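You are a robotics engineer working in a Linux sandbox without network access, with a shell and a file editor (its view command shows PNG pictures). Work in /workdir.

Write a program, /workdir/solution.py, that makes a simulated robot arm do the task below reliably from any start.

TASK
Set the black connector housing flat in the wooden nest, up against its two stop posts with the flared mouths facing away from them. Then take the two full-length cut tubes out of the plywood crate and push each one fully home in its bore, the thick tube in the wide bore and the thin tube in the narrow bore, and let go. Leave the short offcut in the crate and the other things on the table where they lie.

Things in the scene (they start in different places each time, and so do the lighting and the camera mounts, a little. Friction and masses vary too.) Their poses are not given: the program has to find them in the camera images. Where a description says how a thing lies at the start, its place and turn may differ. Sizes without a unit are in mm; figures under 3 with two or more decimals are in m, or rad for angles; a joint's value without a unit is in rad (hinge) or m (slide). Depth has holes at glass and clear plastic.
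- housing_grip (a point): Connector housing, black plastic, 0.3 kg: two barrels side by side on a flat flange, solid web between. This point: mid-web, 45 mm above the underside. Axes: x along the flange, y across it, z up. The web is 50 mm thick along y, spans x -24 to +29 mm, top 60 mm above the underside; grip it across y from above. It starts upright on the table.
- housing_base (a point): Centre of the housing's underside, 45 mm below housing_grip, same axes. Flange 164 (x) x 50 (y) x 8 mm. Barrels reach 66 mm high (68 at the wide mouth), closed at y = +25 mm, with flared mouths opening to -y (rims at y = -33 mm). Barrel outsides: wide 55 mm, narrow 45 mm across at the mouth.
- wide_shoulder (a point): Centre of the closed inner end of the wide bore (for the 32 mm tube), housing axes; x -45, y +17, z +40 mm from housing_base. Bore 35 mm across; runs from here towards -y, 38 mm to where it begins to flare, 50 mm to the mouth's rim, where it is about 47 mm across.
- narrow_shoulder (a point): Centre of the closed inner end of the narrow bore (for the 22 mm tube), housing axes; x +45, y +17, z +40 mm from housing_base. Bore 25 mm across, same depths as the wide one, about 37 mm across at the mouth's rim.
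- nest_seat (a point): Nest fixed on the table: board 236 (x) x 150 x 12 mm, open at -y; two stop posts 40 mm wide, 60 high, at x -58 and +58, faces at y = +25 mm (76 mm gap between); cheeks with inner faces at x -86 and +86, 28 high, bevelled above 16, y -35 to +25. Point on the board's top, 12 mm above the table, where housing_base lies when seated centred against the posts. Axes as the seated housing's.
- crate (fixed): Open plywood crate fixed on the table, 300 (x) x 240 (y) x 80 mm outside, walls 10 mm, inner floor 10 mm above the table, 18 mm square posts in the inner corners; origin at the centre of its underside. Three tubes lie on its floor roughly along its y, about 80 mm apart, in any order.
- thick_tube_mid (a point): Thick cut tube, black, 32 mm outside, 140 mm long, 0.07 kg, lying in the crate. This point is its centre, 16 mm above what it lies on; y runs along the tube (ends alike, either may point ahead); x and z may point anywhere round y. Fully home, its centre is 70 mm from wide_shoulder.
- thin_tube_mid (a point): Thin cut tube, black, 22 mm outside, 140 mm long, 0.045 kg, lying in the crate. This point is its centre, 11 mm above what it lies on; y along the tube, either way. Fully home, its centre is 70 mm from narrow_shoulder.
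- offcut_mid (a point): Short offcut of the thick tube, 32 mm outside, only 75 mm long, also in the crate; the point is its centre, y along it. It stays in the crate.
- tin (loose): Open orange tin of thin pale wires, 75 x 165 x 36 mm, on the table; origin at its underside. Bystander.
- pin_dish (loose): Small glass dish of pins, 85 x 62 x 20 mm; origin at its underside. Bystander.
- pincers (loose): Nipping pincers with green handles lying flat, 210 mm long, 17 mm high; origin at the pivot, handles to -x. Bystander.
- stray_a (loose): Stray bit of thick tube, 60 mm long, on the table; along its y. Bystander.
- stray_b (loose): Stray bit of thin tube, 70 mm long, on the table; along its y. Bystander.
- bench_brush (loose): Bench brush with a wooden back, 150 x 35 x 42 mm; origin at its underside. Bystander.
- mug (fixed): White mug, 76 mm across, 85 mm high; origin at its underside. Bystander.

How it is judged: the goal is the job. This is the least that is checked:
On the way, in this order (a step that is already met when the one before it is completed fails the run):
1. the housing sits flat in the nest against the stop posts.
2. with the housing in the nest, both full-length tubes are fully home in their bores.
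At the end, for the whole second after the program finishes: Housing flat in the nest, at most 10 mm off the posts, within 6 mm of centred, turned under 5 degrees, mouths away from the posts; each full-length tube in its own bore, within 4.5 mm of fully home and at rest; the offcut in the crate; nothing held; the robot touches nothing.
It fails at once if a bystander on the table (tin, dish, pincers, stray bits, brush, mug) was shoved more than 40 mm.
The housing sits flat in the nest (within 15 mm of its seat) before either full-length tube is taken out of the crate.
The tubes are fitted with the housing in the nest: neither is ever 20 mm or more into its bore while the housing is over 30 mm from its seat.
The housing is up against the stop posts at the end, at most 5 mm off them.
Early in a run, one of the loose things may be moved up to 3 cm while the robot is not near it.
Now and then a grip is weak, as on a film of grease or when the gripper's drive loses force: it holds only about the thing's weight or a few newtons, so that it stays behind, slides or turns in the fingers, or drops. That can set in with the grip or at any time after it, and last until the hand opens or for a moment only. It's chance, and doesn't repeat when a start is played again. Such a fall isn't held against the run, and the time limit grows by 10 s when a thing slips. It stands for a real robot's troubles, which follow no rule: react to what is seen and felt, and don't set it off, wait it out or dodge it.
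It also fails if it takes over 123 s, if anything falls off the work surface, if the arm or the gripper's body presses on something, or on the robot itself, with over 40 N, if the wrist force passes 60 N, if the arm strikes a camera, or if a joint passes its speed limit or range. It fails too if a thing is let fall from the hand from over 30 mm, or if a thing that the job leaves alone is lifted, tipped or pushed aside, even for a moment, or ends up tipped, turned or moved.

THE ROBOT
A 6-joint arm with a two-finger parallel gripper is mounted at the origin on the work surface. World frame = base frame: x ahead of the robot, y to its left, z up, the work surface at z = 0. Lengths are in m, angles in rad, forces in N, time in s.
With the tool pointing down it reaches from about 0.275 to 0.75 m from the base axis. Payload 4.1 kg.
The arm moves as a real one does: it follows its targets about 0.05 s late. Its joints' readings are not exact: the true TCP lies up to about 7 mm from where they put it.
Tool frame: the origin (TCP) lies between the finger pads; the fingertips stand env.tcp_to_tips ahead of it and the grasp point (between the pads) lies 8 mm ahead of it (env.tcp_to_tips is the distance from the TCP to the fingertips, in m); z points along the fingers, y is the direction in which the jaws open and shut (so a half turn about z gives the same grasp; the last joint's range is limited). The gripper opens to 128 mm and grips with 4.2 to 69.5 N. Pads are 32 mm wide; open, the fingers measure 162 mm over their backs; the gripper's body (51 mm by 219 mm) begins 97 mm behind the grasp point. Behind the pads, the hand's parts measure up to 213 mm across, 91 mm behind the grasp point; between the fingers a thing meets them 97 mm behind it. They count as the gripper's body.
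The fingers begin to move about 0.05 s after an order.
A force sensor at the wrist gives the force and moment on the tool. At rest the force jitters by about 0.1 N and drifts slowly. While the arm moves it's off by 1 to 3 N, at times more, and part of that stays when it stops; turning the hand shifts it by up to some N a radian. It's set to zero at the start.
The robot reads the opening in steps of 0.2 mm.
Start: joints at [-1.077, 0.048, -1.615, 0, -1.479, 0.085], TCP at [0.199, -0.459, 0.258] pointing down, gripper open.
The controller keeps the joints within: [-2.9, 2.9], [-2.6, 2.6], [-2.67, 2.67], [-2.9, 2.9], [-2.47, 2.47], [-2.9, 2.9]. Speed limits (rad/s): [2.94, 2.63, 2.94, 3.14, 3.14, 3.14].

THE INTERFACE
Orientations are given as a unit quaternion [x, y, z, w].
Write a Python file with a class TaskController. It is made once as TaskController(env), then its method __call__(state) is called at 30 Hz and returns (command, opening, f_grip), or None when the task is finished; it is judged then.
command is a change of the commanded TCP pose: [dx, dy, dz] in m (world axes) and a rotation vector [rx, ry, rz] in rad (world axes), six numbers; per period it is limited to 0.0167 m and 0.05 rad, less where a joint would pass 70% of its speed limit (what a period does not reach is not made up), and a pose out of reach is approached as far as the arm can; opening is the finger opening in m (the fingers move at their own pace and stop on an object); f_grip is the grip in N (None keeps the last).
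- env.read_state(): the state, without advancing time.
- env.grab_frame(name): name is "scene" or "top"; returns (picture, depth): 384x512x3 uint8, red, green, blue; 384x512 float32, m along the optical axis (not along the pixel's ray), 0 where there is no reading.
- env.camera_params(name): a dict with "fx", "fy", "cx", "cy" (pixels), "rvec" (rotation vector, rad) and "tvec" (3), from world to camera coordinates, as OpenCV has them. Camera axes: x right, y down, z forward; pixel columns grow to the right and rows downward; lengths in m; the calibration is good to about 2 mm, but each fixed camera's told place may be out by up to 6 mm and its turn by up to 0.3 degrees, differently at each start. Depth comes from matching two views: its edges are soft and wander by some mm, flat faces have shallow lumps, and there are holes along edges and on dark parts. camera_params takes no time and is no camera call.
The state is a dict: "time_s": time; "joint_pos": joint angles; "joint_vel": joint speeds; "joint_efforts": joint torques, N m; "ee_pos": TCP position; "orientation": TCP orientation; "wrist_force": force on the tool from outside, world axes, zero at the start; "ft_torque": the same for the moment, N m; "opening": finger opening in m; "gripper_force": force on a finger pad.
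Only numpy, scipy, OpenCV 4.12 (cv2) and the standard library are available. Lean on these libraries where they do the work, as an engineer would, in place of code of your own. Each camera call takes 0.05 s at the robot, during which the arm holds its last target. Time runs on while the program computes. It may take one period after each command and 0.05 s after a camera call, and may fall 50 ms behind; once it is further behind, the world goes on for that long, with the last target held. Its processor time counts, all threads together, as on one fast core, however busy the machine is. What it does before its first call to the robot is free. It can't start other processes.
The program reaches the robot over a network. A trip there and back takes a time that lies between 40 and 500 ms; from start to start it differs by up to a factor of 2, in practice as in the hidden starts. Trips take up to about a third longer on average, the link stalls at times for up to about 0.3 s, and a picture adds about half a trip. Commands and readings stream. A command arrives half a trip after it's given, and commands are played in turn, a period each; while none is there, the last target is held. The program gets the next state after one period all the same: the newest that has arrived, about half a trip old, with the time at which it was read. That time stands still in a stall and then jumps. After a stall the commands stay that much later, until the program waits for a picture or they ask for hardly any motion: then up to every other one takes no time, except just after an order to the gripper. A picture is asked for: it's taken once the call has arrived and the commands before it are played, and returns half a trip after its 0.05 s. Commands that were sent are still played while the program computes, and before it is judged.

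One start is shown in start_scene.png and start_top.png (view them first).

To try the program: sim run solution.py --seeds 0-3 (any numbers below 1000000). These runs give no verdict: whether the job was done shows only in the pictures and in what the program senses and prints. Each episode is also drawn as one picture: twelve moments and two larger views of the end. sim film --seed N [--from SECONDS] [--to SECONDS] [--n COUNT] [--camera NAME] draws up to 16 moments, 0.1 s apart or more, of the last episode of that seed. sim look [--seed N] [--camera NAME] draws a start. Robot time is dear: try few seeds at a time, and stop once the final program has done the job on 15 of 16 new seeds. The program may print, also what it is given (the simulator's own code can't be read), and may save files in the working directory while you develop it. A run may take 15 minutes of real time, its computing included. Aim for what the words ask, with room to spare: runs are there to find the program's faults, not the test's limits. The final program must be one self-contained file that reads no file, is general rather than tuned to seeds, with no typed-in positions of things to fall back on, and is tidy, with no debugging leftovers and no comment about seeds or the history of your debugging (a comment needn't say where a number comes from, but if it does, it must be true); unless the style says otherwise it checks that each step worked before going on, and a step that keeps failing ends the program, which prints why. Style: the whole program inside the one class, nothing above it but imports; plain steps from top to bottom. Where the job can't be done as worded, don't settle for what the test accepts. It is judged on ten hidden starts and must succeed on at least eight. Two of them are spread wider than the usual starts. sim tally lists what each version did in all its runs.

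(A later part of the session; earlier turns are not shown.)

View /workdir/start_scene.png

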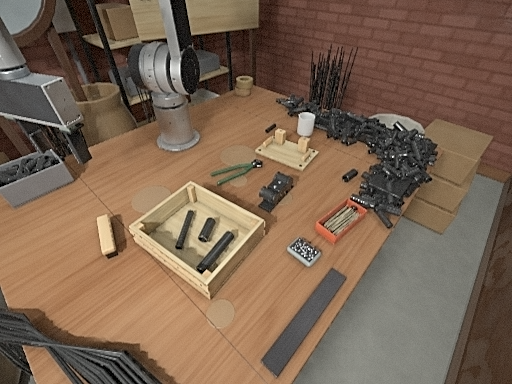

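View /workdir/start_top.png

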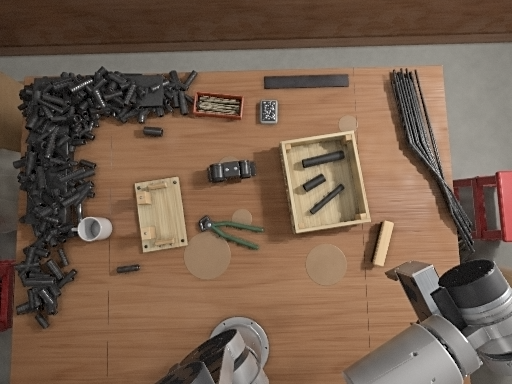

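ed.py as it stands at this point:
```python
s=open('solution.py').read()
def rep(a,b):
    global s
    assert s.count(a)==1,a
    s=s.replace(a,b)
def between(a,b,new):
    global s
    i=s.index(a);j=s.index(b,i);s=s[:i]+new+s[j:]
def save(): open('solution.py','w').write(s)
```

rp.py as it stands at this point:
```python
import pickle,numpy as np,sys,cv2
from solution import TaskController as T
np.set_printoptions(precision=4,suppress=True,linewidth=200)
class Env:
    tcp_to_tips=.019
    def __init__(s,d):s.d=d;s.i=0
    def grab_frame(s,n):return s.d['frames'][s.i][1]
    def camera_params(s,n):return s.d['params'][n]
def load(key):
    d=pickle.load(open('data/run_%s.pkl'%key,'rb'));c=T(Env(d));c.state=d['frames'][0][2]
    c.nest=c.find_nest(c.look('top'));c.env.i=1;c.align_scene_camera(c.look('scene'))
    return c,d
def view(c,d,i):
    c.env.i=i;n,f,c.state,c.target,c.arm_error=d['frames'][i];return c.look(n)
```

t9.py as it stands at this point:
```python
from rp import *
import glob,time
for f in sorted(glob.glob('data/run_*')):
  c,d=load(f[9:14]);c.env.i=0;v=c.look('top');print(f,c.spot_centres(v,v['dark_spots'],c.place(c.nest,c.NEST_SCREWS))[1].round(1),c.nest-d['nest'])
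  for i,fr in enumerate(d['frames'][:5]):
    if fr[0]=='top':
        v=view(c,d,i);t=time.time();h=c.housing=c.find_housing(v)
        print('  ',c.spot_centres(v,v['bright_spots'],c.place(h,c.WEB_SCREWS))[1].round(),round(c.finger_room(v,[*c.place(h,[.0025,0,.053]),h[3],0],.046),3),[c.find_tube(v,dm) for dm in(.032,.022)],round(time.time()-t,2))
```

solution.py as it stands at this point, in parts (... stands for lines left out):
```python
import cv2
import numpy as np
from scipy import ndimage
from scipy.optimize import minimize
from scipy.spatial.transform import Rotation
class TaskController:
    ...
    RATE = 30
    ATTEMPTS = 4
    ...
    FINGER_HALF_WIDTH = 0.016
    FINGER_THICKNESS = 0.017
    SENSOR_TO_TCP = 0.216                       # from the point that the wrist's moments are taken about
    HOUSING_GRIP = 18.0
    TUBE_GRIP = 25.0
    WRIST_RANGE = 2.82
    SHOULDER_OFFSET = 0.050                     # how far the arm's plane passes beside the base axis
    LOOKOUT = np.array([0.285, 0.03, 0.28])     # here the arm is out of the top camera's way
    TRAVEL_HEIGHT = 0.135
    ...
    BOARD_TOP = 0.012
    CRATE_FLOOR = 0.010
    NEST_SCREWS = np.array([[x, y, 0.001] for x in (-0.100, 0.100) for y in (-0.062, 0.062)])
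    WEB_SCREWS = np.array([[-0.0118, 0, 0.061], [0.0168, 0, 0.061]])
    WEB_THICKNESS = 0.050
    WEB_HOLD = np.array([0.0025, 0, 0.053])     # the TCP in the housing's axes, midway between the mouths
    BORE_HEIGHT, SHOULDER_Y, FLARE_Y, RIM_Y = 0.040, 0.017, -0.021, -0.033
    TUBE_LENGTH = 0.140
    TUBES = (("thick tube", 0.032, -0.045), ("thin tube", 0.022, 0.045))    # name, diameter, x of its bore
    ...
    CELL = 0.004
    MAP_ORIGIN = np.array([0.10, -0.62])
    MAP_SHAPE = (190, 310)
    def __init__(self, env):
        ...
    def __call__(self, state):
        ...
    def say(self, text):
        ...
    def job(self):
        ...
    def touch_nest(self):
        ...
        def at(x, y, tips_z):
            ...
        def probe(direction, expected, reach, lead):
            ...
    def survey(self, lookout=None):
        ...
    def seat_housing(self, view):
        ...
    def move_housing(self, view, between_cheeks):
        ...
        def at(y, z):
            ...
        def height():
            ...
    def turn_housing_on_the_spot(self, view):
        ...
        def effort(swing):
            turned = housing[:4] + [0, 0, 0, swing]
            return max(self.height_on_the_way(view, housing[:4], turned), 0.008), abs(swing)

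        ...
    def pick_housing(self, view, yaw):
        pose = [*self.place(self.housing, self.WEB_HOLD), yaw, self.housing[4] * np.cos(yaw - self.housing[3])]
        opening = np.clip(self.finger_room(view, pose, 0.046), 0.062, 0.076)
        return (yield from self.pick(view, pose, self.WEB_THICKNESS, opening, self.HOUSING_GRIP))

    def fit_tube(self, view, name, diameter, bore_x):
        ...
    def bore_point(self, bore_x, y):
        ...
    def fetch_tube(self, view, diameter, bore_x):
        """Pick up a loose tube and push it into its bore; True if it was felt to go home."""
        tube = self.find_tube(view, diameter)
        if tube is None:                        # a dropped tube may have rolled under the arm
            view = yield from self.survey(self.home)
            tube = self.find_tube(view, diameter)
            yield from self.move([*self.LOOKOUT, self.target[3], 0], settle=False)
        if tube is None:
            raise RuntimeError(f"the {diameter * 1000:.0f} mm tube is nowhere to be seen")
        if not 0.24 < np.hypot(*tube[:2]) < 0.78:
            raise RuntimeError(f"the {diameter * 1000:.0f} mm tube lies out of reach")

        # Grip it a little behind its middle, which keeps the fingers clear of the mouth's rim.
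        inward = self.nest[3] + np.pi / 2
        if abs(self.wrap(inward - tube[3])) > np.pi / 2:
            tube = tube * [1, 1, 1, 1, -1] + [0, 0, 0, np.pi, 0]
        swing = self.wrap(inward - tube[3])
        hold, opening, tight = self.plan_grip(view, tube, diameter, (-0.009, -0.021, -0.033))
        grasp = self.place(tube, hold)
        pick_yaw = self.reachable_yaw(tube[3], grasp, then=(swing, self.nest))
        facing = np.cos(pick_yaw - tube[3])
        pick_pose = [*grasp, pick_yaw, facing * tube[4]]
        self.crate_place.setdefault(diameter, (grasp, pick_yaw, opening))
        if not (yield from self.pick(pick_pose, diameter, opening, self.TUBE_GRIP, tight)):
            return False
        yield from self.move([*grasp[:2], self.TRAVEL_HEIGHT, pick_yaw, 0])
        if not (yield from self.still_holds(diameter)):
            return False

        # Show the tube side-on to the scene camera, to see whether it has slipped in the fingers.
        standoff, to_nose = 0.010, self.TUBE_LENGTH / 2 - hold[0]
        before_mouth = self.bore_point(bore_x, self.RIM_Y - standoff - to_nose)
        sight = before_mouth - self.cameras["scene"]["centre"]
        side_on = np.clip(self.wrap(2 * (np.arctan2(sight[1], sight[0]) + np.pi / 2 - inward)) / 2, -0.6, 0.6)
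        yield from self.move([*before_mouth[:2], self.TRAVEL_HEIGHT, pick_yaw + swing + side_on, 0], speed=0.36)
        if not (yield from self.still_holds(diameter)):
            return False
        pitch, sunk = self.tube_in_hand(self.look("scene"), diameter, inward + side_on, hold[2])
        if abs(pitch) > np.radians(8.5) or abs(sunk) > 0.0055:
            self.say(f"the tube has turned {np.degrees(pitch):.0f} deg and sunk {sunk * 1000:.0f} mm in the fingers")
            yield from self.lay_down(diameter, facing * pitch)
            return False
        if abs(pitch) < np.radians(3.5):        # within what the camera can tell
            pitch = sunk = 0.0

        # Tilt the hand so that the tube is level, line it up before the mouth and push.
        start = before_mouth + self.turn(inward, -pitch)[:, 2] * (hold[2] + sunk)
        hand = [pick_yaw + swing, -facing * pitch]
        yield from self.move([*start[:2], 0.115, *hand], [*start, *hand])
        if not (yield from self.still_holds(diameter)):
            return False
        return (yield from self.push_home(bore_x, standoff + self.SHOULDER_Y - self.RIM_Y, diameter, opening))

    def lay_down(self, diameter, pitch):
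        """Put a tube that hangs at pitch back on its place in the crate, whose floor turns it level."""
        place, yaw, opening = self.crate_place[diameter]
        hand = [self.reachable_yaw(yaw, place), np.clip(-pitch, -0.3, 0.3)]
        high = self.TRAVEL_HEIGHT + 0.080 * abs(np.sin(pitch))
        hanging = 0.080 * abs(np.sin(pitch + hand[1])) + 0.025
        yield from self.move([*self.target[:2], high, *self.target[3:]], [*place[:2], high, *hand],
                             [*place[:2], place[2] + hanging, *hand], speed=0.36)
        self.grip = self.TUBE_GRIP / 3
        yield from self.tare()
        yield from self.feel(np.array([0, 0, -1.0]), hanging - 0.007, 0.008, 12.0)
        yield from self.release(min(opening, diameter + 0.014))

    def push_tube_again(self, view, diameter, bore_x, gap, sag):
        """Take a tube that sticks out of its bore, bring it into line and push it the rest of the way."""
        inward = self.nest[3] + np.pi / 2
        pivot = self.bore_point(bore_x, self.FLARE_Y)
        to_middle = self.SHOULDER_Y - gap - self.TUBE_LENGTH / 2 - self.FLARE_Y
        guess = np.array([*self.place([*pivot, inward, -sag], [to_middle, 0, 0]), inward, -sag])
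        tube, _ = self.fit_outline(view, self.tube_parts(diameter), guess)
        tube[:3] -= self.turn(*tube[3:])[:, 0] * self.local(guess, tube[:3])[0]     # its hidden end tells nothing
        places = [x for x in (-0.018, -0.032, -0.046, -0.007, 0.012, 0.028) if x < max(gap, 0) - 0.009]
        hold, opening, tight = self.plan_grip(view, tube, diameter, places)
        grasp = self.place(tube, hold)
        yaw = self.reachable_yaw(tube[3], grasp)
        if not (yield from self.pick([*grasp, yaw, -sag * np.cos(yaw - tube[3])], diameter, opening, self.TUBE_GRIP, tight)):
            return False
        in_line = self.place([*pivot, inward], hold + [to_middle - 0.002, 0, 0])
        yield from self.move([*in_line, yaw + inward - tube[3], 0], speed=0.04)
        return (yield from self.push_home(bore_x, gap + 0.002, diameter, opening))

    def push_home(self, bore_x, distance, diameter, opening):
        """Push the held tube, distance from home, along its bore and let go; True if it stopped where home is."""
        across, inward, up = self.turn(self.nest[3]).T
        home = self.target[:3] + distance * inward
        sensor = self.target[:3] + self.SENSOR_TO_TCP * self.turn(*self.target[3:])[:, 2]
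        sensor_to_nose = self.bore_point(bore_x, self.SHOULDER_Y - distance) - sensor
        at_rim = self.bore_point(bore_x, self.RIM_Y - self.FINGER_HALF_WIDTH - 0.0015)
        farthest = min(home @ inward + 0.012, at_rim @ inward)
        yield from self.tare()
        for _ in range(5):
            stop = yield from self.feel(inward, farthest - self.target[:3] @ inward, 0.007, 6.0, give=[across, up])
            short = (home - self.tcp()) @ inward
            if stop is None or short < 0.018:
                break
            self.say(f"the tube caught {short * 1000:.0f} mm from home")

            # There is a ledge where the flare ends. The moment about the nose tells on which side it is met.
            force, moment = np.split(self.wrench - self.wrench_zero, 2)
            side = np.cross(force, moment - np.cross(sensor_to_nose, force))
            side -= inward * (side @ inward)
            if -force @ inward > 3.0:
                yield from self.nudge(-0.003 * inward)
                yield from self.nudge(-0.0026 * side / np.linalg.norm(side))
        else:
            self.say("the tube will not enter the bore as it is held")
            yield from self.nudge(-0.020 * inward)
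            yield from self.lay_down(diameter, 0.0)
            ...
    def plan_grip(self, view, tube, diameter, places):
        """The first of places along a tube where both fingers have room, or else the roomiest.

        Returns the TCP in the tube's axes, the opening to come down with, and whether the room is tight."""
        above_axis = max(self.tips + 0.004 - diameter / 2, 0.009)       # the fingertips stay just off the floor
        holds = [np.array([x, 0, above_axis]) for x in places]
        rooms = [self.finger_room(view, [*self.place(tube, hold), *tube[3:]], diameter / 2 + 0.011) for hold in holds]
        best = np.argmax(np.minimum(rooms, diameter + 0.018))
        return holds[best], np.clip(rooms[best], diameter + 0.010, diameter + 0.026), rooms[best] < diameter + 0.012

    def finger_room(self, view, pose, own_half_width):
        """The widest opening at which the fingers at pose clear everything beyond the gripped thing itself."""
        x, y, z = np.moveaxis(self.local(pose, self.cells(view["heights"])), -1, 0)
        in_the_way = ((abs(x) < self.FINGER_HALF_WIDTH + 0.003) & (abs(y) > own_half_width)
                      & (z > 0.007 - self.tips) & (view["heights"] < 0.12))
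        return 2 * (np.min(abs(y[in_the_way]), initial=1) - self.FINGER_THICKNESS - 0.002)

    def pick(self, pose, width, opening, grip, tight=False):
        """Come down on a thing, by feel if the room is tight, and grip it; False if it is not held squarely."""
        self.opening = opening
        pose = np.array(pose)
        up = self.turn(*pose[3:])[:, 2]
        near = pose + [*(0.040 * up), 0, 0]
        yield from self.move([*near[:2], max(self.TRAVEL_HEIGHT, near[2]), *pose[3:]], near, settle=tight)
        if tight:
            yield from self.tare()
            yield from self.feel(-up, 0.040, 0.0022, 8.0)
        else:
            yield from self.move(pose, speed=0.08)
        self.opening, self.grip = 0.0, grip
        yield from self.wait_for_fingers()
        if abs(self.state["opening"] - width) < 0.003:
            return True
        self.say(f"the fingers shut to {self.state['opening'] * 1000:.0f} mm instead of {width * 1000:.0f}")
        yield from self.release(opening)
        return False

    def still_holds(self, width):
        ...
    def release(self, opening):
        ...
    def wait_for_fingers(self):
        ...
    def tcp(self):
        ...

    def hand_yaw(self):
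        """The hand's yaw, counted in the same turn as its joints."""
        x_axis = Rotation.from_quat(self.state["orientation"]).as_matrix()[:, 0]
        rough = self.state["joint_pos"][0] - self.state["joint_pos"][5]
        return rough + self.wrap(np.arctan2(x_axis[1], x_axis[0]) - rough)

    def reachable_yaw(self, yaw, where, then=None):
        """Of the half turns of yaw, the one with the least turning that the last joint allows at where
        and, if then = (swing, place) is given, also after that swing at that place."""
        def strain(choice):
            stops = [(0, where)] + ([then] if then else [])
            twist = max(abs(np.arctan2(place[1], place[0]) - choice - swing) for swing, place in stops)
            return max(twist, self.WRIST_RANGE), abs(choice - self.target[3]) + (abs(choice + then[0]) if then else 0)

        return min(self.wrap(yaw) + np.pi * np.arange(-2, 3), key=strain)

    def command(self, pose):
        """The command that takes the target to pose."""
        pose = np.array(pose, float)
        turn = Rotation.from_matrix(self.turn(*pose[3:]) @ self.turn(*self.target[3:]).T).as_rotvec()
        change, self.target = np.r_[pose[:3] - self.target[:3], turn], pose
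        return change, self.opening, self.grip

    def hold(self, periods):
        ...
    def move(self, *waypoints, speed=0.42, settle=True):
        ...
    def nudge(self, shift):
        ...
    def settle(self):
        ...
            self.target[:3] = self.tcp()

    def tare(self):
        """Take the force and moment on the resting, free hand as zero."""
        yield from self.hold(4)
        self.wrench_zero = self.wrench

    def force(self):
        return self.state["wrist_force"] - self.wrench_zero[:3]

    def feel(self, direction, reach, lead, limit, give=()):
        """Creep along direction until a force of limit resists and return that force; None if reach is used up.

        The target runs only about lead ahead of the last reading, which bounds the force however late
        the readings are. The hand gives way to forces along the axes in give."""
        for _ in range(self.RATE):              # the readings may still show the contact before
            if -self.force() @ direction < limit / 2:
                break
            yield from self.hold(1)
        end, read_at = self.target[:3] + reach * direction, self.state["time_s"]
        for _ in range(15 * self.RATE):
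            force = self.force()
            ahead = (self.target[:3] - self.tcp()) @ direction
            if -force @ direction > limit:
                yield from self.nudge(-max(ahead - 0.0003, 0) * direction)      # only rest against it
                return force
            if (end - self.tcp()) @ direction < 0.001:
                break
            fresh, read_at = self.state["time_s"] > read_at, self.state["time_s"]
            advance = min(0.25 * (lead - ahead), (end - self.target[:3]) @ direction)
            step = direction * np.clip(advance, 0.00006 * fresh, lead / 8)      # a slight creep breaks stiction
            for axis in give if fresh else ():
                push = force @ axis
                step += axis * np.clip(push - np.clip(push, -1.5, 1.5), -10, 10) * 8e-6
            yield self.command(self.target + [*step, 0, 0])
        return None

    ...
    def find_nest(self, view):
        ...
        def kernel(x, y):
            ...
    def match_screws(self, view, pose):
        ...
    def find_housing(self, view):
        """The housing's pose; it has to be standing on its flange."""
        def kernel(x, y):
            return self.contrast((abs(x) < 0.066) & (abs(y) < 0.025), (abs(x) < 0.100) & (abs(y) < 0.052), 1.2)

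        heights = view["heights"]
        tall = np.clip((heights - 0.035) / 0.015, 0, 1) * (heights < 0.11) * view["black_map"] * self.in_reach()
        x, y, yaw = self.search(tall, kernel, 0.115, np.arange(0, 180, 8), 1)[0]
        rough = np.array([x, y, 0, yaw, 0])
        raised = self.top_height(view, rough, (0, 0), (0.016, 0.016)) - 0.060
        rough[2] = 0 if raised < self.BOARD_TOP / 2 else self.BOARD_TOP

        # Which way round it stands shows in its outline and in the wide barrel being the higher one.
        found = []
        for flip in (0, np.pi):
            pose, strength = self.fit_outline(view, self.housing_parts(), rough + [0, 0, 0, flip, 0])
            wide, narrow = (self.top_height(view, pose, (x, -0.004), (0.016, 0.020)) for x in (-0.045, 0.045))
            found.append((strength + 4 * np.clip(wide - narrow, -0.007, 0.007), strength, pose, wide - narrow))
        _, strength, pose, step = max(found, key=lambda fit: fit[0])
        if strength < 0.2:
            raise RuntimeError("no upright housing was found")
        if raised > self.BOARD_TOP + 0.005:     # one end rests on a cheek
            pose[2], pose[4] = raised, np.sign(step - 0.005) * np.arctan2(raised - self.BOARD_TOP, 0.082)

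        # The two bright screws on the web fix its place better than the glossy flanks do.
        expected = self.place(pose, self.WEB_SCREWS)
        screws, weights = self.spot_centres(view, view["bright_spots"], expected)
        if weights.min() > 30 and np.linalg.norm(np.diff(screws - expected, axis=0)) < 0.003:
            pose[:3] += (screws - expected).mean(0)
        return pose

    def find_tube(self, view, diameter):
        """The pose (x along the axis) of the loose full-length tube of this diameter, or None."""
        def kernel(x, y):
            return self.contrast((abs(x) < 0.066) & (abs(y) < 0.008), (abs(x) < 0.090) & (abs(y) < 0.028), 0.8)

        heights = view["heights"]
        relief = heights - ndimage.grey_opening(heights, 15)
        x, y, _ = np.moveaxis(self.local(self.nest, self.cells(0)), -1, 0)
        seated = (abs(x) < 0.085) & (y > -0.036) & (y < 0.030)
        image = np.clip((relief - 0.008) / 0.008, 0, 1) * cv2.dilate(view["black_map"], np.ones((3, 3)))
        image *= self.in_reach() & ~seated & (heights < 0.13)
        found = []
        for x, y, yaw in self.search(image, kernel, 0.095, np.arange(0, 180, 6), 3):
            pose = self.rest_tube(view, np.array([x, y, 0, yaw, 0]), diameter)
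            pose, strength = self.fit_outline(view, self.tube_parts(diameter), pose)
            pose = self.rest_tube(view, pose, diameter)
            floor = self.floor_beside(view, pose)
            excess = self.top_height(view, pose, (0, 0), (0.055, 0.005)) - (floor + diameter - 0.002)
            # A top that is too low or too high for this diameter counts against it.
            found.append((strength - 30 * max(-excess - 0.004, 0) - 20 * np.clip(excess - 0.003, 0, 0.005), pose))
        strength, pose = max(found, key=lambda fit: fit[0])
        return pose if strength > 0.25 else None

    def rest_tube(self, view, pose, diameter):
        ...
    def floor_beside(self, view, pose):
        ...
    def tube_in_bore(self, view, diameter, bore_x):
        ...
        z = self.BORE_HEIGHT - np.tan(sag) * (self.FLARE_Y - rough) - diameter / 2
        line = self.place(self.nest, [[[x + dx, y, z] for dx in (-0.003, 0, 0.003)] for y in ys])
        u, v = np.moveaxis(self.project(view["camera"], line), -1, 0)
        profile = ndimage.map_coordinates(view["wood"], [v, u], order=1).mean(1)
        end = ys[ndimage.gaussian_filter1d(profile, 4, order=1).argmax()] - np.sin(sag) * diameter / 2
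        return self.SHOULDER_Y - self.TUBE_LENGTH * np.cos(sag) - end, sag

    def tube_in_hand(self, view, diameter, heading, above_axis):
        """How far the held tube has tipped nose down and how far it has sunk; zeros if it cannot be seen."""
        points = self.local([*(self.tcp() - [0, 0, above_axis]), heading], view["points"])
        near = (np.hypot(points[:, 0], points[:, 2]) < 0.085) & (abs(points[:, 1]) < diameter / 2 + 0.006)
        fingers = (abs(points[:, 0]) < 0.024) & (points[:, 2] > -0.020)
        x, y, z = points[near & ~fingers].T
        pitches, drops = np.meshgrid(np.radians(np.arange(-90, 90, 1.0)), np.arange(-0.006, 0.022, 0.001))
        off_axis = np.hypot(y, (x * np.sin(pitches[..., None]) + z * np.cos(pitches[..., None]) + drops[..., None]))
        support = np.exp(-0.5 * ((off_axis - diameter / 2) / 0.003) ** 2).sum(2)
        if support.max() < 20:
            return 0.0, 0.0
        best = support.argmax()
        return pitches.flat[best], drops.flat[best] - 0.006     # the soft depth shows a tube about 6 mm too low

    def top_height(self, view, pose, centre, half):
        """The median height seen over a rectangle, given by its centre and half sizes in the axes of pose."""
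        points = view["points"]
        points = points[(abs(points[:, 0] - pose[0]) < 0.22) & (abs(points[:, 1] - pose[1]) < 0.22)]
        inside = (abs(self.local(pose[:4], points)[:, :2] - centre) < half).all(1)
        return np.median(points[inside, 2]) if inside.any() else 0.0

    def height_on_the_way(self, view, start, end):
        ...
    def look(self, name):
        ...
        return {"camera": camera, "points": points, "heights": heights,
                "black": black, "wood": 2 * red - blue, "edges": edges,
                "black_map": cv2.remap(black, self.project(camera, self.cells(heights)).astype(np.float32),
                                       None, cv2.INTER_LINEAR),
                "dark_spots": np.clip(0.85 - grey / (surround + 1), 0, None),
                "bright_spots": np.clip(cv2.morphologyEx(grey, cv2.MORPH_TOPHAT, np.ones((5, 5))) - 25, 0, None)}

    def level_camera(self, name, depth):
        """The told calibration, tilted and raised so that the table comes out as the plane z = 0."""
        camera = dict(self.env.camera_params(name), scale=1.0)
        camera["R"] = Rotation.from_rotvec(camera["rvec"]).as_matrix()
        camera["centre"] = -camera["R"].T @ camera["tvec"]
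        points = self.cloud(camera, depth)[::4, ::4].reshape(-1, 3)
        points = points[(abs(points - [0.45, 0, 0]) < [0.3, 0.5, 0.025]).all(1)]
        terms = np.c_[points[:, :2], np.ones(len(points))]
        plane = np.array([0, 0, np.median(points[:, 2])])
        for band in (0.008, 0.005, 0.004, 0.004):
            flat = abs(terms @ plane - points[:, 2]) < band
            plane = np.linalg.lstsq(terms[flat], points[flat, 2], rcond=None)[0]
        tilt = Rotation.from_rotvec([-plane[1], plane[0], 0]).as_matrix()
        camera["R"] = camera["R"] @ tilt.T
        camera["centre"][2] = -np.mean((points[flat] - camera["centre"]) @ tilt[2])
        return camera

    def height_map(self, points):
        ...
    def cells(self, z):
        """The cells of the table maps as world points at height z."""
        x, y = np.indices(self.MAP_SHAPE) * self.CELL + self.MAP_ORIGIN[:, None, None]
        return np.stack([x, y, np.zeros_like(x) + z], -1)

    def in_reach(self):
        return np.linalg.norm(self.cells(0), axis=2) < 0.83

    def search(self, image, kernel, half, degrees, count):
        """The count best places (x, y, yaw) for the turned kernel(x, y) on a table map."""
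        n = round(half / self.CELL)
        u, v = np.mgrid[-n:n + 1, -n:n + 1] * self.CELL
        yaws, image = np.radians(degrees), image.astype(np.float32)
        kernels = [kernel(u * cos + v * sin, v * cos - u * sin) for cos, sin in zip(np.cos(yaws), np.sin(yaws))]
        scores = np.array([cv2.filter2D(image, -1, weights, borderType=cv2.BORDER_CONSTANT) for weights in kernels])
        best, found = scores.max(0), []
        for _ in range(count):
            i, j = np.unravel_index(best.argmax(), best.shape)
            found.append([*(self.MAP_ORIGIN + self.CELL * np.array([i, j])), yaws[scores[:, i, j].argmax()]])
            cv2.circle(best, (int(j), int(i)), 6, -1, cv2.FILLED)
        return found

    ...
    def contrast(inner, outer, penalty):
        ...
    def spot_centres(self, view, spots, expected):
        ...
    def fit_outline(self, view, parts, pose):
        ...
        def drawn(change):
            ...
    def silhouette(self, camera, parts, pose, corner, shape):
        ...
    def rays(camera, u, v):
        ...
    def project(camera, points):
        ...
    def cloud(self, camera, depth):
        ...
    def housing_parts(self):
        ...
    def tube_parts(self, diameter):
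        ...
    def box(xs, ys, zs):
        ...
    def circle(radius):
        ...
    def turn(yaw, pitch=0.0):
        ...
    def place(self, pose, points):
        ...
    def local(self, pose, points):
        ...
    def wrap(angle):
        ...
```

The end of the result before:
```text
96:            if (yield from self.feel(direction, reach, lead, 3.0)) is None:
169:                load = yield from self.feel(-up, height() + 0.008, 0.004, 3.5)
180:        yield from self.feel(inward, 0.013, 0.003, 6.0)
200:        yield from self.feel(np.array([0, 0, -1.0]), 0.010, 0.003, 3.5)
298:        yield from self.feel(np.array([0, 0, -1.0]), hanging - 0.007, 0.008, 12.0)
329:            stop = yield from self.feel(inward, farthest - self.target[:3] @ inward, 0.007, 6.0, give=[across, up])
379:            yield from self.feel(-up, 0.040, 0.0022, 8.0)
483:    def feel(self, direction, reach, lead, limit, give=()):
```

```bash
cd /workdir && python3 - <<'E'
import ed
from ed import rep,between,save
rep('''            turned = housing[:4] + [0, 0, 0, swing]
            return max(self.height_on_the_way(view, housing[:4], turned), 0.008), abs(swing)
''','''            return self.height_on_the_way(view, housing[:4], housing[:4] + [0, 0, 0, swing]) > 0.008, abs(swing)
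''')
rep('''        opening = np.clip(self.finger_room(view, pose, 0.046), 0.062, 0.076)
        return (yield from self.pick(view, pose, self.WEB_THICKNESS, opening, self.HOUSING_GRIP))
''','''        room = self.finger_room(view, pose, 0.046)
        opening = np.clip(room, 0.062, 0.076)
        return (yield from self.pick(view, pose, self.WEB_THICKNESS, opening, self.HOUSING_GRIP, room < 0.062))
''')
between('''        # Grip it a little behind its middle''','''    def lay_down''','''        inward = self.nest[3] + np.pi / 2
        if abs(self.wrap(inward - tube[3])) > np.pi / 2:
            tube = tube * [1, 1, 1, 1, -1] + [0, 0, 0, np.pi, 0]

        # Grip it a little behind its middle, which keeps the fingers clear of the mouth's rim.
        hold, opening, tight = self.plan_grip(view, tube, diameter, (-0.009, -0.021, -0.033))
        grasp = self.place(tube, hold)
        standoff, to_nose = 0.010, self.TUBE_LENGTH / 2 - hold[0]
        before_mouth = self.bore_point(bore_x, self.RIM_Y - standoff - to_nose)
        sight = before_mouth - self.camera_centre("scene")
        side_on = np.clip(self.wrap(2 * (np.arctan2(sight[1], sight[0]) + np.pi / 2 - inward)) / 2, -0.6, 0.6)
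        stops = [(before_mouth, side_on), (before_mouth, 0), (self.nest, 0)]
        pick_yaw, swing = self.plan_turn([*grasp, tube[3]], inward, stops)
        if pick_yaw is None:
            raise RuntimeError(f"the last joint cannot turn the {diameter * 1000:.0f} mm tube to its bore")
        facing = np.cos(pick_yaw - tube[3])
        self.crate_place.setdefault(diameter, (grasp, pick_yaw, opening))
        if not (yield from self.pick(view, [*grasp, pick_yaw, facing * tube[4]], diameter, opening, self.TUBE_GRIP, tight)):
            return False
        yield from self.move([*grasp[:2], self.TRAVEL_HEIGHT, pick_yaw, 0])
        if not (yield from self.still_holds(diameter)):
            return False

        # Show the tube side-on to the scene camera, to see whether it has turned in the fingers.
        yield from self.move([*before_mouth[:2], self.TRAVEL_HEIGHT, pick_yaw + swing + side_on, 0], speed=0.36)
        if not (yield from self.still_holds(diameter)):
            return False
        pitch = self.pitch_in_hand(self.look("scene"), inward + side_on)
        if abs(pitch) > np.radians(8.5):
            self.say(f"the tube has turned {np.degrees(pitch):.0f} deg in the fingers")
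            yield from self.lay_down(diameter, facing * pitch)
            return False
        if abs(pitch) < np.radians(4):          # within what the camera can tell
            pitch = 0.0

        # Tilt the hand so that the tube is level, line it up before the mouth and push.
        start = before_mouth + self.turn(inward, -pitch)[:, 2] * hold[2]
        hand = [pick_yaw + swing, -facing * pitch]
        yield from self.move([*start[:2], 0.115, *hand], [*start, *hand])
        if not (yield from self.still_holds(diameter)):
            return False
        return (yield from self.push_home(bore_x, standoff + self.SHOULDER_Y - self.RIM_Y, diameter, opening))

''')
rep('''        if not (yield from self.pick([*grasp, yaw, -sag * np.cos(yaw - tube[3])], diameter, opening, self.TUBE_GRIP, tight)):
''','''        pose = [*grasp, yaw, -sag * np.cos(yaw - tube[3])]
        if not (yield from self.pick(view, pose, diameter, opening, self.TUBE_GRIP, tight)):
''')
rep('''        best = np.argmax(np.minimum(rooms, diameter + 0.018))
        return holds[best], np.clip(rooms[best], diameter + 0.010, diameter + 0.026), rooms[best] < diameter + 0.012
''','''        best = np.argmax(np.minimum(rooms, diameter + 0.020))
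        spare = rooms[best] - diameter          # shared between the inside and the outside of the fingers
        return holds[best], diameter + np.clip(0.7 * spare, 0.010, 0.026), spare < 0.018
''')
between('''    def pick(self''','''        self.opening, self.grip = 0.0, grip''','''    def pick(self, view, pose, width, opening, grip, tight):
        """Come down on a thing, by feel if the room is tight, and grip it; False if it is not held squarely."""
        self.opening = opening
        pose, approach = np.array(pose), 0.040
        if tight:                               # start above whatever stands around it
            around = np.linalg.norm(self.cells(pose[2]) - pose[:3], axis=2) < opening / 2 + 0.030
            highest = np.max(view["heights"][around & (view["heights"] < 0.12)], initial=0)
            approach = max(approach, highest + 0.008 + self.tips - pose[2])
        up = self.turn(*pose[3:])[:, 2]
        near = pose + [*(approach * up), 0, 0]
        yield from self.move([*near[:2], max(self.TRAVEL_HEIGHT, near[2]), *pose[3:]], near, settle=tight)
        if tight:
            yield from self.tare()
            yield from self.feel(-up, approach, 0.0022, 8.0)
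        else:
            yield from self.move(pose, speed=0.08)
''')
between('''    def reachable_yaw''','''    def command''','''    def twist(self, yaw, where):
        """The angle of the last joint with the hand at where and at yaw."""
        return np.arctan2(where[1], where[0]) + np.arcsin(self.SHOULDER_OFFSET / np.hypot(*where[:2])) - yaw

    def reachable_yaw(self, yaw, where):
        """Of the half turns of yaw, the nearest that the last joint allows at where."""
        choices = self.wrap(yaw) + np.pi * np.arange(-2, 3)
        choices = choices[abs(self.twist(choices, where)) < self.WRIST_RANGE]
        return choices[abs(choices - self.target[3]).argmin()]

    def plan_turn(self, pose, final_yaw, stops):
        """The hand's yaw for gripping a thing at pose and the swing that takes it to final_yaw, with the least
        turning that the last joint allows at the grip and at the stops (place, further turn); Nones if none does."""
        plans = []
        for yaw in self.wrap(pose[3]) + np.pi * np.arange(-2, 3):
            for swing in self.wrap(final_yaw - pose[3]) + 2 * np.pi * np.arange(-1, 2):
                twists = [self.twist(yaw, pose)] + [self.twist(yaw + swing + turn, place) for place, turn in stops]
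                if np.abs(twists).max() < self.WRIST_RANGE:
                    plans.append((abs(yaw - self.target[3]) + 2 * abs(swing) + abs(yaw + swing), yaw, swing))
        return min(plans)[1:] if plans else (None, None)

''')
rep('''    def force(self):
        return self.state["wrist_force"] - self.wrench_zero[:3]
''','''    def load(self):
        """The force and moment on the hand."""
        return np.r_[self.state["wrist_force"], self.state["ft_torque"]] - self.wrench_zero
''')
rep('''resists and return that force; None''','''resists and return the load then; None''')
rep('''if -self.force() @ direction''','''if -self.load()[:3] @ direction''')
rep('''            force = self.force()
''','''            force = self.load()[:3]
''')
rep('''            if -force @ direction > limit:
                yield from self.nudge(-max(ahead - 0.0003, 0) * direction)      # only rest against it
                return force
''','''            if -force @ direction > limit:
                load = self.load()
                yield from self.nudge(-max(ahead - 0.0003, 0) * direction)      # only rest against it
                return load
''')
between('''        # Which way round it stands''','''        # The two bright screws''','''        # Which way round it stands shows in its outline and in the wide barrel being the higher one.
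        on_cheek = raised > self.BOARD_TOP + 0.005      # then it is askew, but the way round it was put there
        found = []
        for flip in (0, np.pi):
            pose, strength = self.fit_outline(view, self.housing_parts(), rough + [0, 0, 0, flip, 0])
            wide, narrow = (self.top_height(view, pose, (x, -0.004), (0.016, 0.020)) for x in (-0.045, 0.045))
            score = np.cos(pose[3] - self.nest[3]) if on_cheek else strength + 10 * (wide - narrow)
            found.append((score, strength, pose, wide - narrow))
        _, strength, pose, step = max(found, key=lambda fit: fit[0])
        if strength < 0.1 or raised < -0.007:
            raise RuntimeError("no upright housing was found")
        if on_cheek:
            pose[2], pose[4] = raised, np.sign(step - 0.005) * np.arctan2(raised - self.BOARD_TOP, 0.082)

''')
rep('''np.arange(0, 180, 6), 3):''','''np.arange(0, 180, 6), 3, length=0.10):''')
rep('''    def search(self, image, kernel, half, degrees, count):
        """The count best places (x, y, yaw) for the turned kernel(x, y) on a table map."""''','''    def search(self, image, kernel, half, degrees, count, length=0.0):
        """The count best places (x, y, yaw) for the turned kernel(x, y) on a table map; each one rules out
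        a strip of the given length around it."""''')
between('''            i, j = np.unravel_index(best''','''        return found''','''            cell = np.array(np.unravel_index(best.argmax(), best.shape))
            yaw = yaws[scores[:, cell[0], cell[1]].argmax()]
            found.append([*(self.MAP_ORIGIN + self.CELL * cell), yaw])
            reach = np.rint(self.turn(yaw)[:2, 0] * length / 2 / self.CELL).astype(int)
            cv2.line(best, (cell - reach)[::-1].tolist(), (cell + reach)[::-1].tolist(), -1, thickness=11)
''')
between('''    def tube_in_hand''','''    def top_height''','''    def pitch_in_hand(self, view, heading):
        """How far the held tube has tipped nose down; zero if it cannot be seen."""
        x, y, z = self.local([*self.tcp(), heading], view["points"]).T
        fingers = (abs(x) < 0.045) & (abs(y) < 0.070) & (abs(z - 0.035) < 0.015)
        if fingers.sum() < 10:
            return 0.0
        x = x - np.percentile(x[fingers], [10, 90]).mean()      # measured from the fingers as this camera sees them
        tube = (np.hypot(x, z + 0.010) < 0.083) & (abs(y) < 0.040) & ((abs(x) > 0.026) | (z < -0.035))
        if tube.sum() < 30:
            return 0.0
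        along, rise = cv2.fitLine(np.float32(np.c_[x, z][tube] * 1000), cv2.DIST_HUBER, 10, 0.01, 0.001)[:2, 0]
        return self.wrap(-2 * np.arctan2(rise, along)) / 2

''')
rep('''        sight = before_mouth - self.camera_centre("scene")
''','''        sight = before_mouth - self.told_camera("scene")["centre"]
''')
rep('''    def level_camera(self, name, depth):
        """The told calibration, tilted and raised so that the table comes out as the plane z = 0."""
        camera = dict(self.env.camera_params(name), scale=1.0)
        camera["R"] = Rotation.from_rotvec(camera["rvec"]).as_matrix()
        camera["centre"] = -camera["R"].T @ camera["tvec"]
''','''    def told_camera(self, name):
        camera = dict(self.env.camera_params(name), scale=1.0)
        camera["R"] = Rotation.from_rotvec(camera["rvec"]).as_matrix()
        camera["centre"] = -camera["R"].T @ camera["tvec"]
        return camera

    def level_camera(self, name, depth):
        """The told calibration, tilted and raised so that the table comes out as the plane z = 0."""
        camera = self.told_camera(name)
''')
save()
E
sed -i 's/h\[2\]!=0/abs(h[2])>1e-4/' t10.py; python3 t10.py
cat > t22.py <<'E'
import pickle,numpy as np,glob
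from solution import TaskController as T
from rp import Env
for f in sorted(glob.glob('data/run_*')):
  d=pickle.load(open(f,'rb'));c=T(Env(d));c.state=d['frames'][0][2]
  c.nest=c.find_nest(c.look('top'))
  for i,fr in enumerate(d['frames']):
    c.env.i=i;n,_,c.state,c.target,c.arm_error=fr
    if i>2 and fr[0]=='scene':
        c.cameras.pop('scene',0)
        inward=c.nest[3]+np.pi/2;h=inward+c.wrap(2*(c.target[3]-inward))/2
        print(f,i,'pitch %.1f'%np.degrees(c.pitch_in_hand(c.look('scene'),h)))
    elif i>2:
        h=c.find_housing(c.look('top'));print('      ',(c.local(c.nest,h[:3])*1000).round(1),np.degrees(c.wrap(h[3]-c.nest[3])).round(1))
E
python3 t22.py
```

```text
02009 [ 0.506  0.282 -0.003] [ 0.451 -0.011  5.301] [1.1, 0.0] [1.0, 0.0] [[1.2, 0.1], [1.1, -0.1]]
08702 [ 0.417  0.315  0.141] [ 0.565  0.013  3.907] [0.9, 0.0] [0.9, -0.5] [[1.1, -0.1], [1.1, -0.1]]
49476 [ 0.413  0.256 -0.074] [ 0.624 -0.004  1.401] [0.9, -0.0] [1.1, 0.0] [[1.3, 0.2], [0.9, -0.1]]
52188 [ 0.521  0.263  0.019] [ 0.494  0.078  2.834] [2.0, -0.0] [2.0, -0.3] [[1.6, 0.6], [2.0, 0.0]]
54907 [ 0.532  0.279 -0.096] [ 0.679  0.036  1.896] [0.4, 0.0] [0.4, 0.1] [[0.3, 0.1], [0.4, -0.1]]
55180 [ 0.486  0.307  0.005] [ 0.497 -0.054  0.442] [1.9, 0.0] [1.8, 0.2] [[2.1, 0.1], [2.1, -0.1]]
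55759 [ 0.543  0.194 -0.125] [ 0.666  0.032  3.916] [0.9, -0.0] [0.9, -0.2] [[0.8, -0.2], [1.0, -0.1]]
55890 [ 0.586  0.309 -0.104] [ 0.608 -0.048  5.254] [0.8, -0.0] [0.8, -0.1] [[0.4, 0.3], [0.8, -0.1]]
58485 [ 0.491  0.318  0.141] [ 0.503  0.121  4.275] [0.7, 0.0] [0.7, -0.5] [[0.8, -0.0], [0.9, -0.3]]
61477 [ 0.473  0.175 -0.091] [ 0.670  0.097  4.246] [0.5, -0.0] [0.5, 0.1] [[0.9, -0.4], [0.4, 1.3]]
61686 [ 0.515  0.319  0.154] [ 0.489  0.038  2.059] [2.1, -0.0] [1.9, -0.1] [[2.2, 0.2], [2.0, 0.0]]
64431 [ 0.456  0.168 -0.011] [ 0.576 -0.050  3.558] [0.9, 0.0] [0.8, 0.1] [[2.2, -0.8], [1.1, -0.1]]
68684 [ 0.546  0.205 -0.049] [ 0.615 -0.020  5.112] [1.9, 0.0] [1.8, 0.2] [[1.7, -0.2], [1.9, 0.1]]
69244 [ 0.551  0.245 -0.136] [ 0.558 -0.074  3.431] [0.8, 0.0] [0.7, -0.1] [[0.8, 0.0], [0.8, -0.1]]
70705 [ 0.501  0.256  0.004] [ 0.537  0.061  5.760] [0.2, 0.0] [0.4, -0.6] [[0.3, -0.2], [0.6, 0.1]]
71623 [ 0.597  0.269 -0.008] [ 0.494 -0.032  2.820] [0.9, -0.0] [0.9, -0.4] [[1.1, 0.3], [0.9, 0.1]]
  tight data/cap2_71930.pkl [(array([-0.009,  0.000,  0.009]), np.float64(0.057999999999999996), np.False_), (array([-0.033,  0.000,  0.012]), np.float64(0.03830201411928317), np.False_)]
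71930 [ 0.612  0.218  0.002] [ 0.642 -0.065  5.554] [1.2, 0.0] [1.1, 0.0] [[1.2, -0.0], [1.4, -0.1]]
72596 [ 0.613  0.363  0.106] [ 0.556  0.083  0.209] [0.9, -0.0] [0.9, -0.3] [[1.0, -0.0], [1.2, 0.1]]
72602 [ 0.512  0.263  0.031] [ 0.638  0.065  6.168] [0.2, 0.0] [0.3, 0.1] [[0.6, 0.0], [0.1, 0.5]]
74373 [ 0.594  0.312 -0.147] [ 0.587 -0.066  4.732] [1.1, 0.0] [1.1, 0.6] [[1.4, 0.1], [1.0, 0.0]]
76728 [ 0.598  0.353 -0.043] [ 0.527  0.110  1.846] [1.3, -0.0] [1.2, -0.1] [[1.4, 0.3], [1.4, -0.0]]
78965 [ 0.598  0.343 -0.040] [ 0.494  0.121  1.846] [0.2, -0.0] [0.1, -0.1] [[0.2, -0.1], [0.7, -0.1]]
  tight data/cap2_79555.pkl [(array([-0.033,  0.000,  0.009]), np.float64(0.04334030451965381), np.True_), (array([-0.009,  0.000,  0.012]), np.float64(0.04502908869755588), np.False_)]
79555 [ 0.555  0.302 -0.072] [ 0.560  0.075  0.066] [0.6, -0.0] [0.5, 0.1] [[0.9, -0.1], [0.1, 0.1]]
  tight data/cap2_79747.pkl [(array([-0.009,  0.000,  0.009]), np.float64(0.057999999999999996), np.False_), (array([-0.021,  0.000,  0.012]), np.float64(0.048), np.False_)]
79747 [ 0.621  0.225  0.073] [ 0.663 -0.033  2.986] [1.1, 0.0] [1.0, 0.2] [[1.1, 0.0], [1.5, -0.2]]
80075 [ 0.590  0.255  0.065] [ 0.626  0.035  2.206] [1.0, -0.0] [1.0, -0.1] [[1.3, 0.2], [1.0, 0.1]]
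80533 [ 0.571  0.152  0.078] [ 0.626 -0.056  4.867] [1.2, 0.0] [1.2, 0.5] [[1.3, -0.2], [1.2, 0.0]]
81009 [ 0.392  0.243 -0.114] [ 0.547 -0.029  5.602] [1.2, -0.0] [1.2, 0.2] [[0.9, 0.3], [1.5, -0.1]]
82118 [ 0.596  0.245  0.040] [ 0.499  0.049  0.469] [1.5, -0.0] [1.3, 0.0] [[1.7, 0.4], [1.3, -0.1]]
85297 [ 0.605  0.326  0.049] [ 0.640 -0.055  4.364] [1.0, -0.0] [0.9, -0.1] [[0.4, -0.0], [1.4, 0.1]]
88479 [ 0.426  0.289  0.078] [ 0.602 -0.013  3.727] [0.9, -0.0] [0.9, -0.1] [[1.0, 0.4], [0.7, 0.2]]
90090 [ 0.470  0.195  0.002] [ 0.525 -0.021  1.833] [0.6, 0.0] [0.6, 3.5] [[0.8, 0.6], [0.6, -0.0]]
  tight data/cap2_90437.pkl [(array([-0.009,  0.000,  0.009]), np.float64(0.0517071616519198), np.False_), (array([-0.021,  0.000,  0.012]), np.float64(0.048), np.False_)]
90437 [ 0.619  0.266  0.127] [ 0.620 -0.082  0.818] [1.4, 0.0] [1.4, 0.1] [[1.4, -0.0], [1.2, 0.0]]
91121 [ 0.434  0.313  0.011] [ 0.558  0.155  3.261] [0.6, 0.0] [0.6, 0.0] [[0.8, 0.2], [0.6, 0.0]]
92484 [ 0.612  0.312  0.052] [ 0.559  0.053  0.138] [0.1, 0.0] [0.0, -0.2] [[0.4, 0.2], [0.0, -0.0]]
93257 [ 0.453  0.251  0.124] [ 0.483  0.030  3.027] [0.4, -0.0] [0.3, 0.1] [[0.5, 1.0], [0.4, 0.1]]
93870 [ 0.559  0.276  0.029] [ 0.515 -0.048  0.580] [0.5, -0.0] [0.5, 0.1] [[0.7, -0.4], [0.5, 0.1]]
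95730 [ 0.429  0.254  0.084] [ 0.580  0.073  2.226] [2.1, -0.0] [2.0, 0.2] [[2.2, 0.1], [1.9, 0.3]]
  tight data/cap2_97768.pkl [(array([-0.033,  0.000,  0.009]), np.float64(0.042), np.True_), (array([-0.009,  0.000,  0.012]), np.float64(0.048), np.False_)]
  tight data/cap2_97768.pkl [(array([-0.033,  0.000,  0.009]), np.float64(0.04295591130938248), np.True_), (array([-0.009,  0.000,  0.012]), np.float64(0.048), np.False_)]
97768 [ 0.646  0.183  0.087] [ 0.585 -0.072  5.734] [0.4, -0.0] [0.4, -0.3] [[0.4, 0.0], [0.3, -0.0]]
98007 [ 0.543  0.291  0.105] [ 0.623  0.095  1.094] [2.2, 0.0] [2.1, 0.4] [[2.3, 0.0], [2.2, 0.2]]
99041 [ 0.428  0.250 -0.095] [ 0.483  0.020  4.296] [0.6, -0.0] [0.6, -0.0] [[0.4, 0.2], [0.5, -0.0]]
81130 [ 0.432  0.188 -0.056] [ 0.643 -0.001  4.228] [1.1, -0.0] [1.2, -0.1] [[1.1, 0.0], [1.3, 0.2]]
81163 [ 0.430  0.283  0.069] [ 0.646  0.083  5.201] [1.6, 0.0] [1.5, 0.2] [[1.5, -0.0], [1.6, 0.1]]
81170 [ 0.557  0.315 -0.126] [ 0.543  0.136  5.990] [0.4, 0.0] [0.4, -0.2] [[0.8, 0.2], [0.6, 0.1]]
81285 [ 0.404  0.311  0.030] [ 0.556  0.095  4.394] [1.0, 0.0] [1.0, -0.1] [[1.1, -0.2], [0.8, 0.1]]
86368 [ 0.557  0.269  0.007] [ 0.599  0.086  3.915] [1.5, -0.0] [1.5, -0.2] [[1.7, 0.1], [1.7, 0.2]]
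  tight data/cap_1799223386393.pkl [(array([-0.009,  0.000,  0.009]), np.float64(0.05412881866835692), np.False_), (array([-0.033,  0.000,  0.012]), np.float64(0.03463919437532047), np.False_)]
86393 [ 0.605  0.380  0.080] [ 0.478  0.120  3.978] [1.6, -0.0] [1.6, 0.6] [[1.7, 0.2], [1.8, 0.0]]
86503 [ 0.521  0.291 -0.005] [ 0.550  0.088  4.107] [1.4, -0.0] [1.4, -0.3] [[1.6, -0.3], [1.6, -0.1]]
86516 [ 0.580  0.230  0.050] [ 0.601  0.082  6.159] [0.5, 0.0] [0.4, -0.2] [[0.6, -0.1], [0.6, 0.2]]
       [ 234.5 -168.9  -12. ] -113.5
       [-3.  -1.6 -0. ] 0.1
data/run_54951.pkl 5 pitch 0.8
       [-3.  -1.6 -0. ] 0.5
data/run_54951.pkl 7 pitch 1.1
       [-3.  -1.6 -0. ] 0.4
       [ 0.2 -1.6 -0. ] 0.0
data/run_67554.pkl 4 pitch 14.0
       [ 0.2 -1.6 -0. ] -0.0
data/run_67554.pkl 6 pitch 2.2
       [ 0.2 -1.4 -0. ] 0.3
data/run_67554.pkl 8 pitch -0.0
       [ 0.2 -1.4 -0. ] 0.4
       [-0.2 -1.4 -0. ] 0.5
data/run_76009.pkl 4 pitch -1.6
       [-0.3 -1.5 -0. ] 0.4
data/run_76009.pkl 6 pitch 0.8
       [-0.3 -1.5 -0. ] 0.3
       [-1.6 -1.7 -0. ] -0.4
data/run_78280.pkl 4 pitch -1.7
       [-1.6 -1.4 -0. ] 0.5
data/run_78280.pkl 6 pitch 16.1
       [-1.6 -1.5 -0. ] 0.6
data/run_78280.pkl 8 pitch -1.4
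       [-1.6 -1.5 -0. ] -0.3
       [  43.5 -259.   -12. ] 167.4
       [-3.6 -2.2 -0. ] 0.1
data/run_86589.pkl 4 pitch 0.5
       [-3.7 -1.5 -0. ] 0.9
data/run_86589.pkl 6 pitch 0.3
       [-3.6 -1.5 -0. ] 0.5
       [ 0.3 -1.8 -0. ] 0.2
data/run_87275.pkl 4 pitch 0.9
       [ 0.3 -1.7 -0. ] 0.2
data/run_87275.pkl 6 pitch -1.6
       [ 0.4 -1.5 -0. ] -0.1
       [-1.  -1.2 -0. ] 0.4
data/run_88479.pkl 4 pitch -1.0
       [-1.  -1.2 -0. ] 0.5
data/run_88479.pkl 6 pitch -0.2
       [ 0.6 -2.  -0. ] -0.0
data/run_94206.pkl 4 pitch 1.8
       [ 0.3 -2.3 -0. ] 0.2
       [ 0.3 -2.2 -0. ] 0.3
data/run_94206.pkl 7 pitch 0.9
       [ 0.3 -2.3 -0. ] 0.0
       [-3.5 -1.6 -0. ] -0.0
data/run_98096.pkl 4 pitch -3.0
       [-3.5 -1.5 -0. ] 0.1
data/run_98096.pkl 6 pitch 1.3
       [-3.7 -1.4 -0. ] 0.0
       [-2.7 -1.5 -0. ] 0.4
data/run_98234.pkl 4 pitch 0.1
       [-2.7 -1.5 -0. ] 0.3
data/run_98234.pkl 6 pitch -0.4
       [-2.7 -1.5 -0. ] -0.0
```

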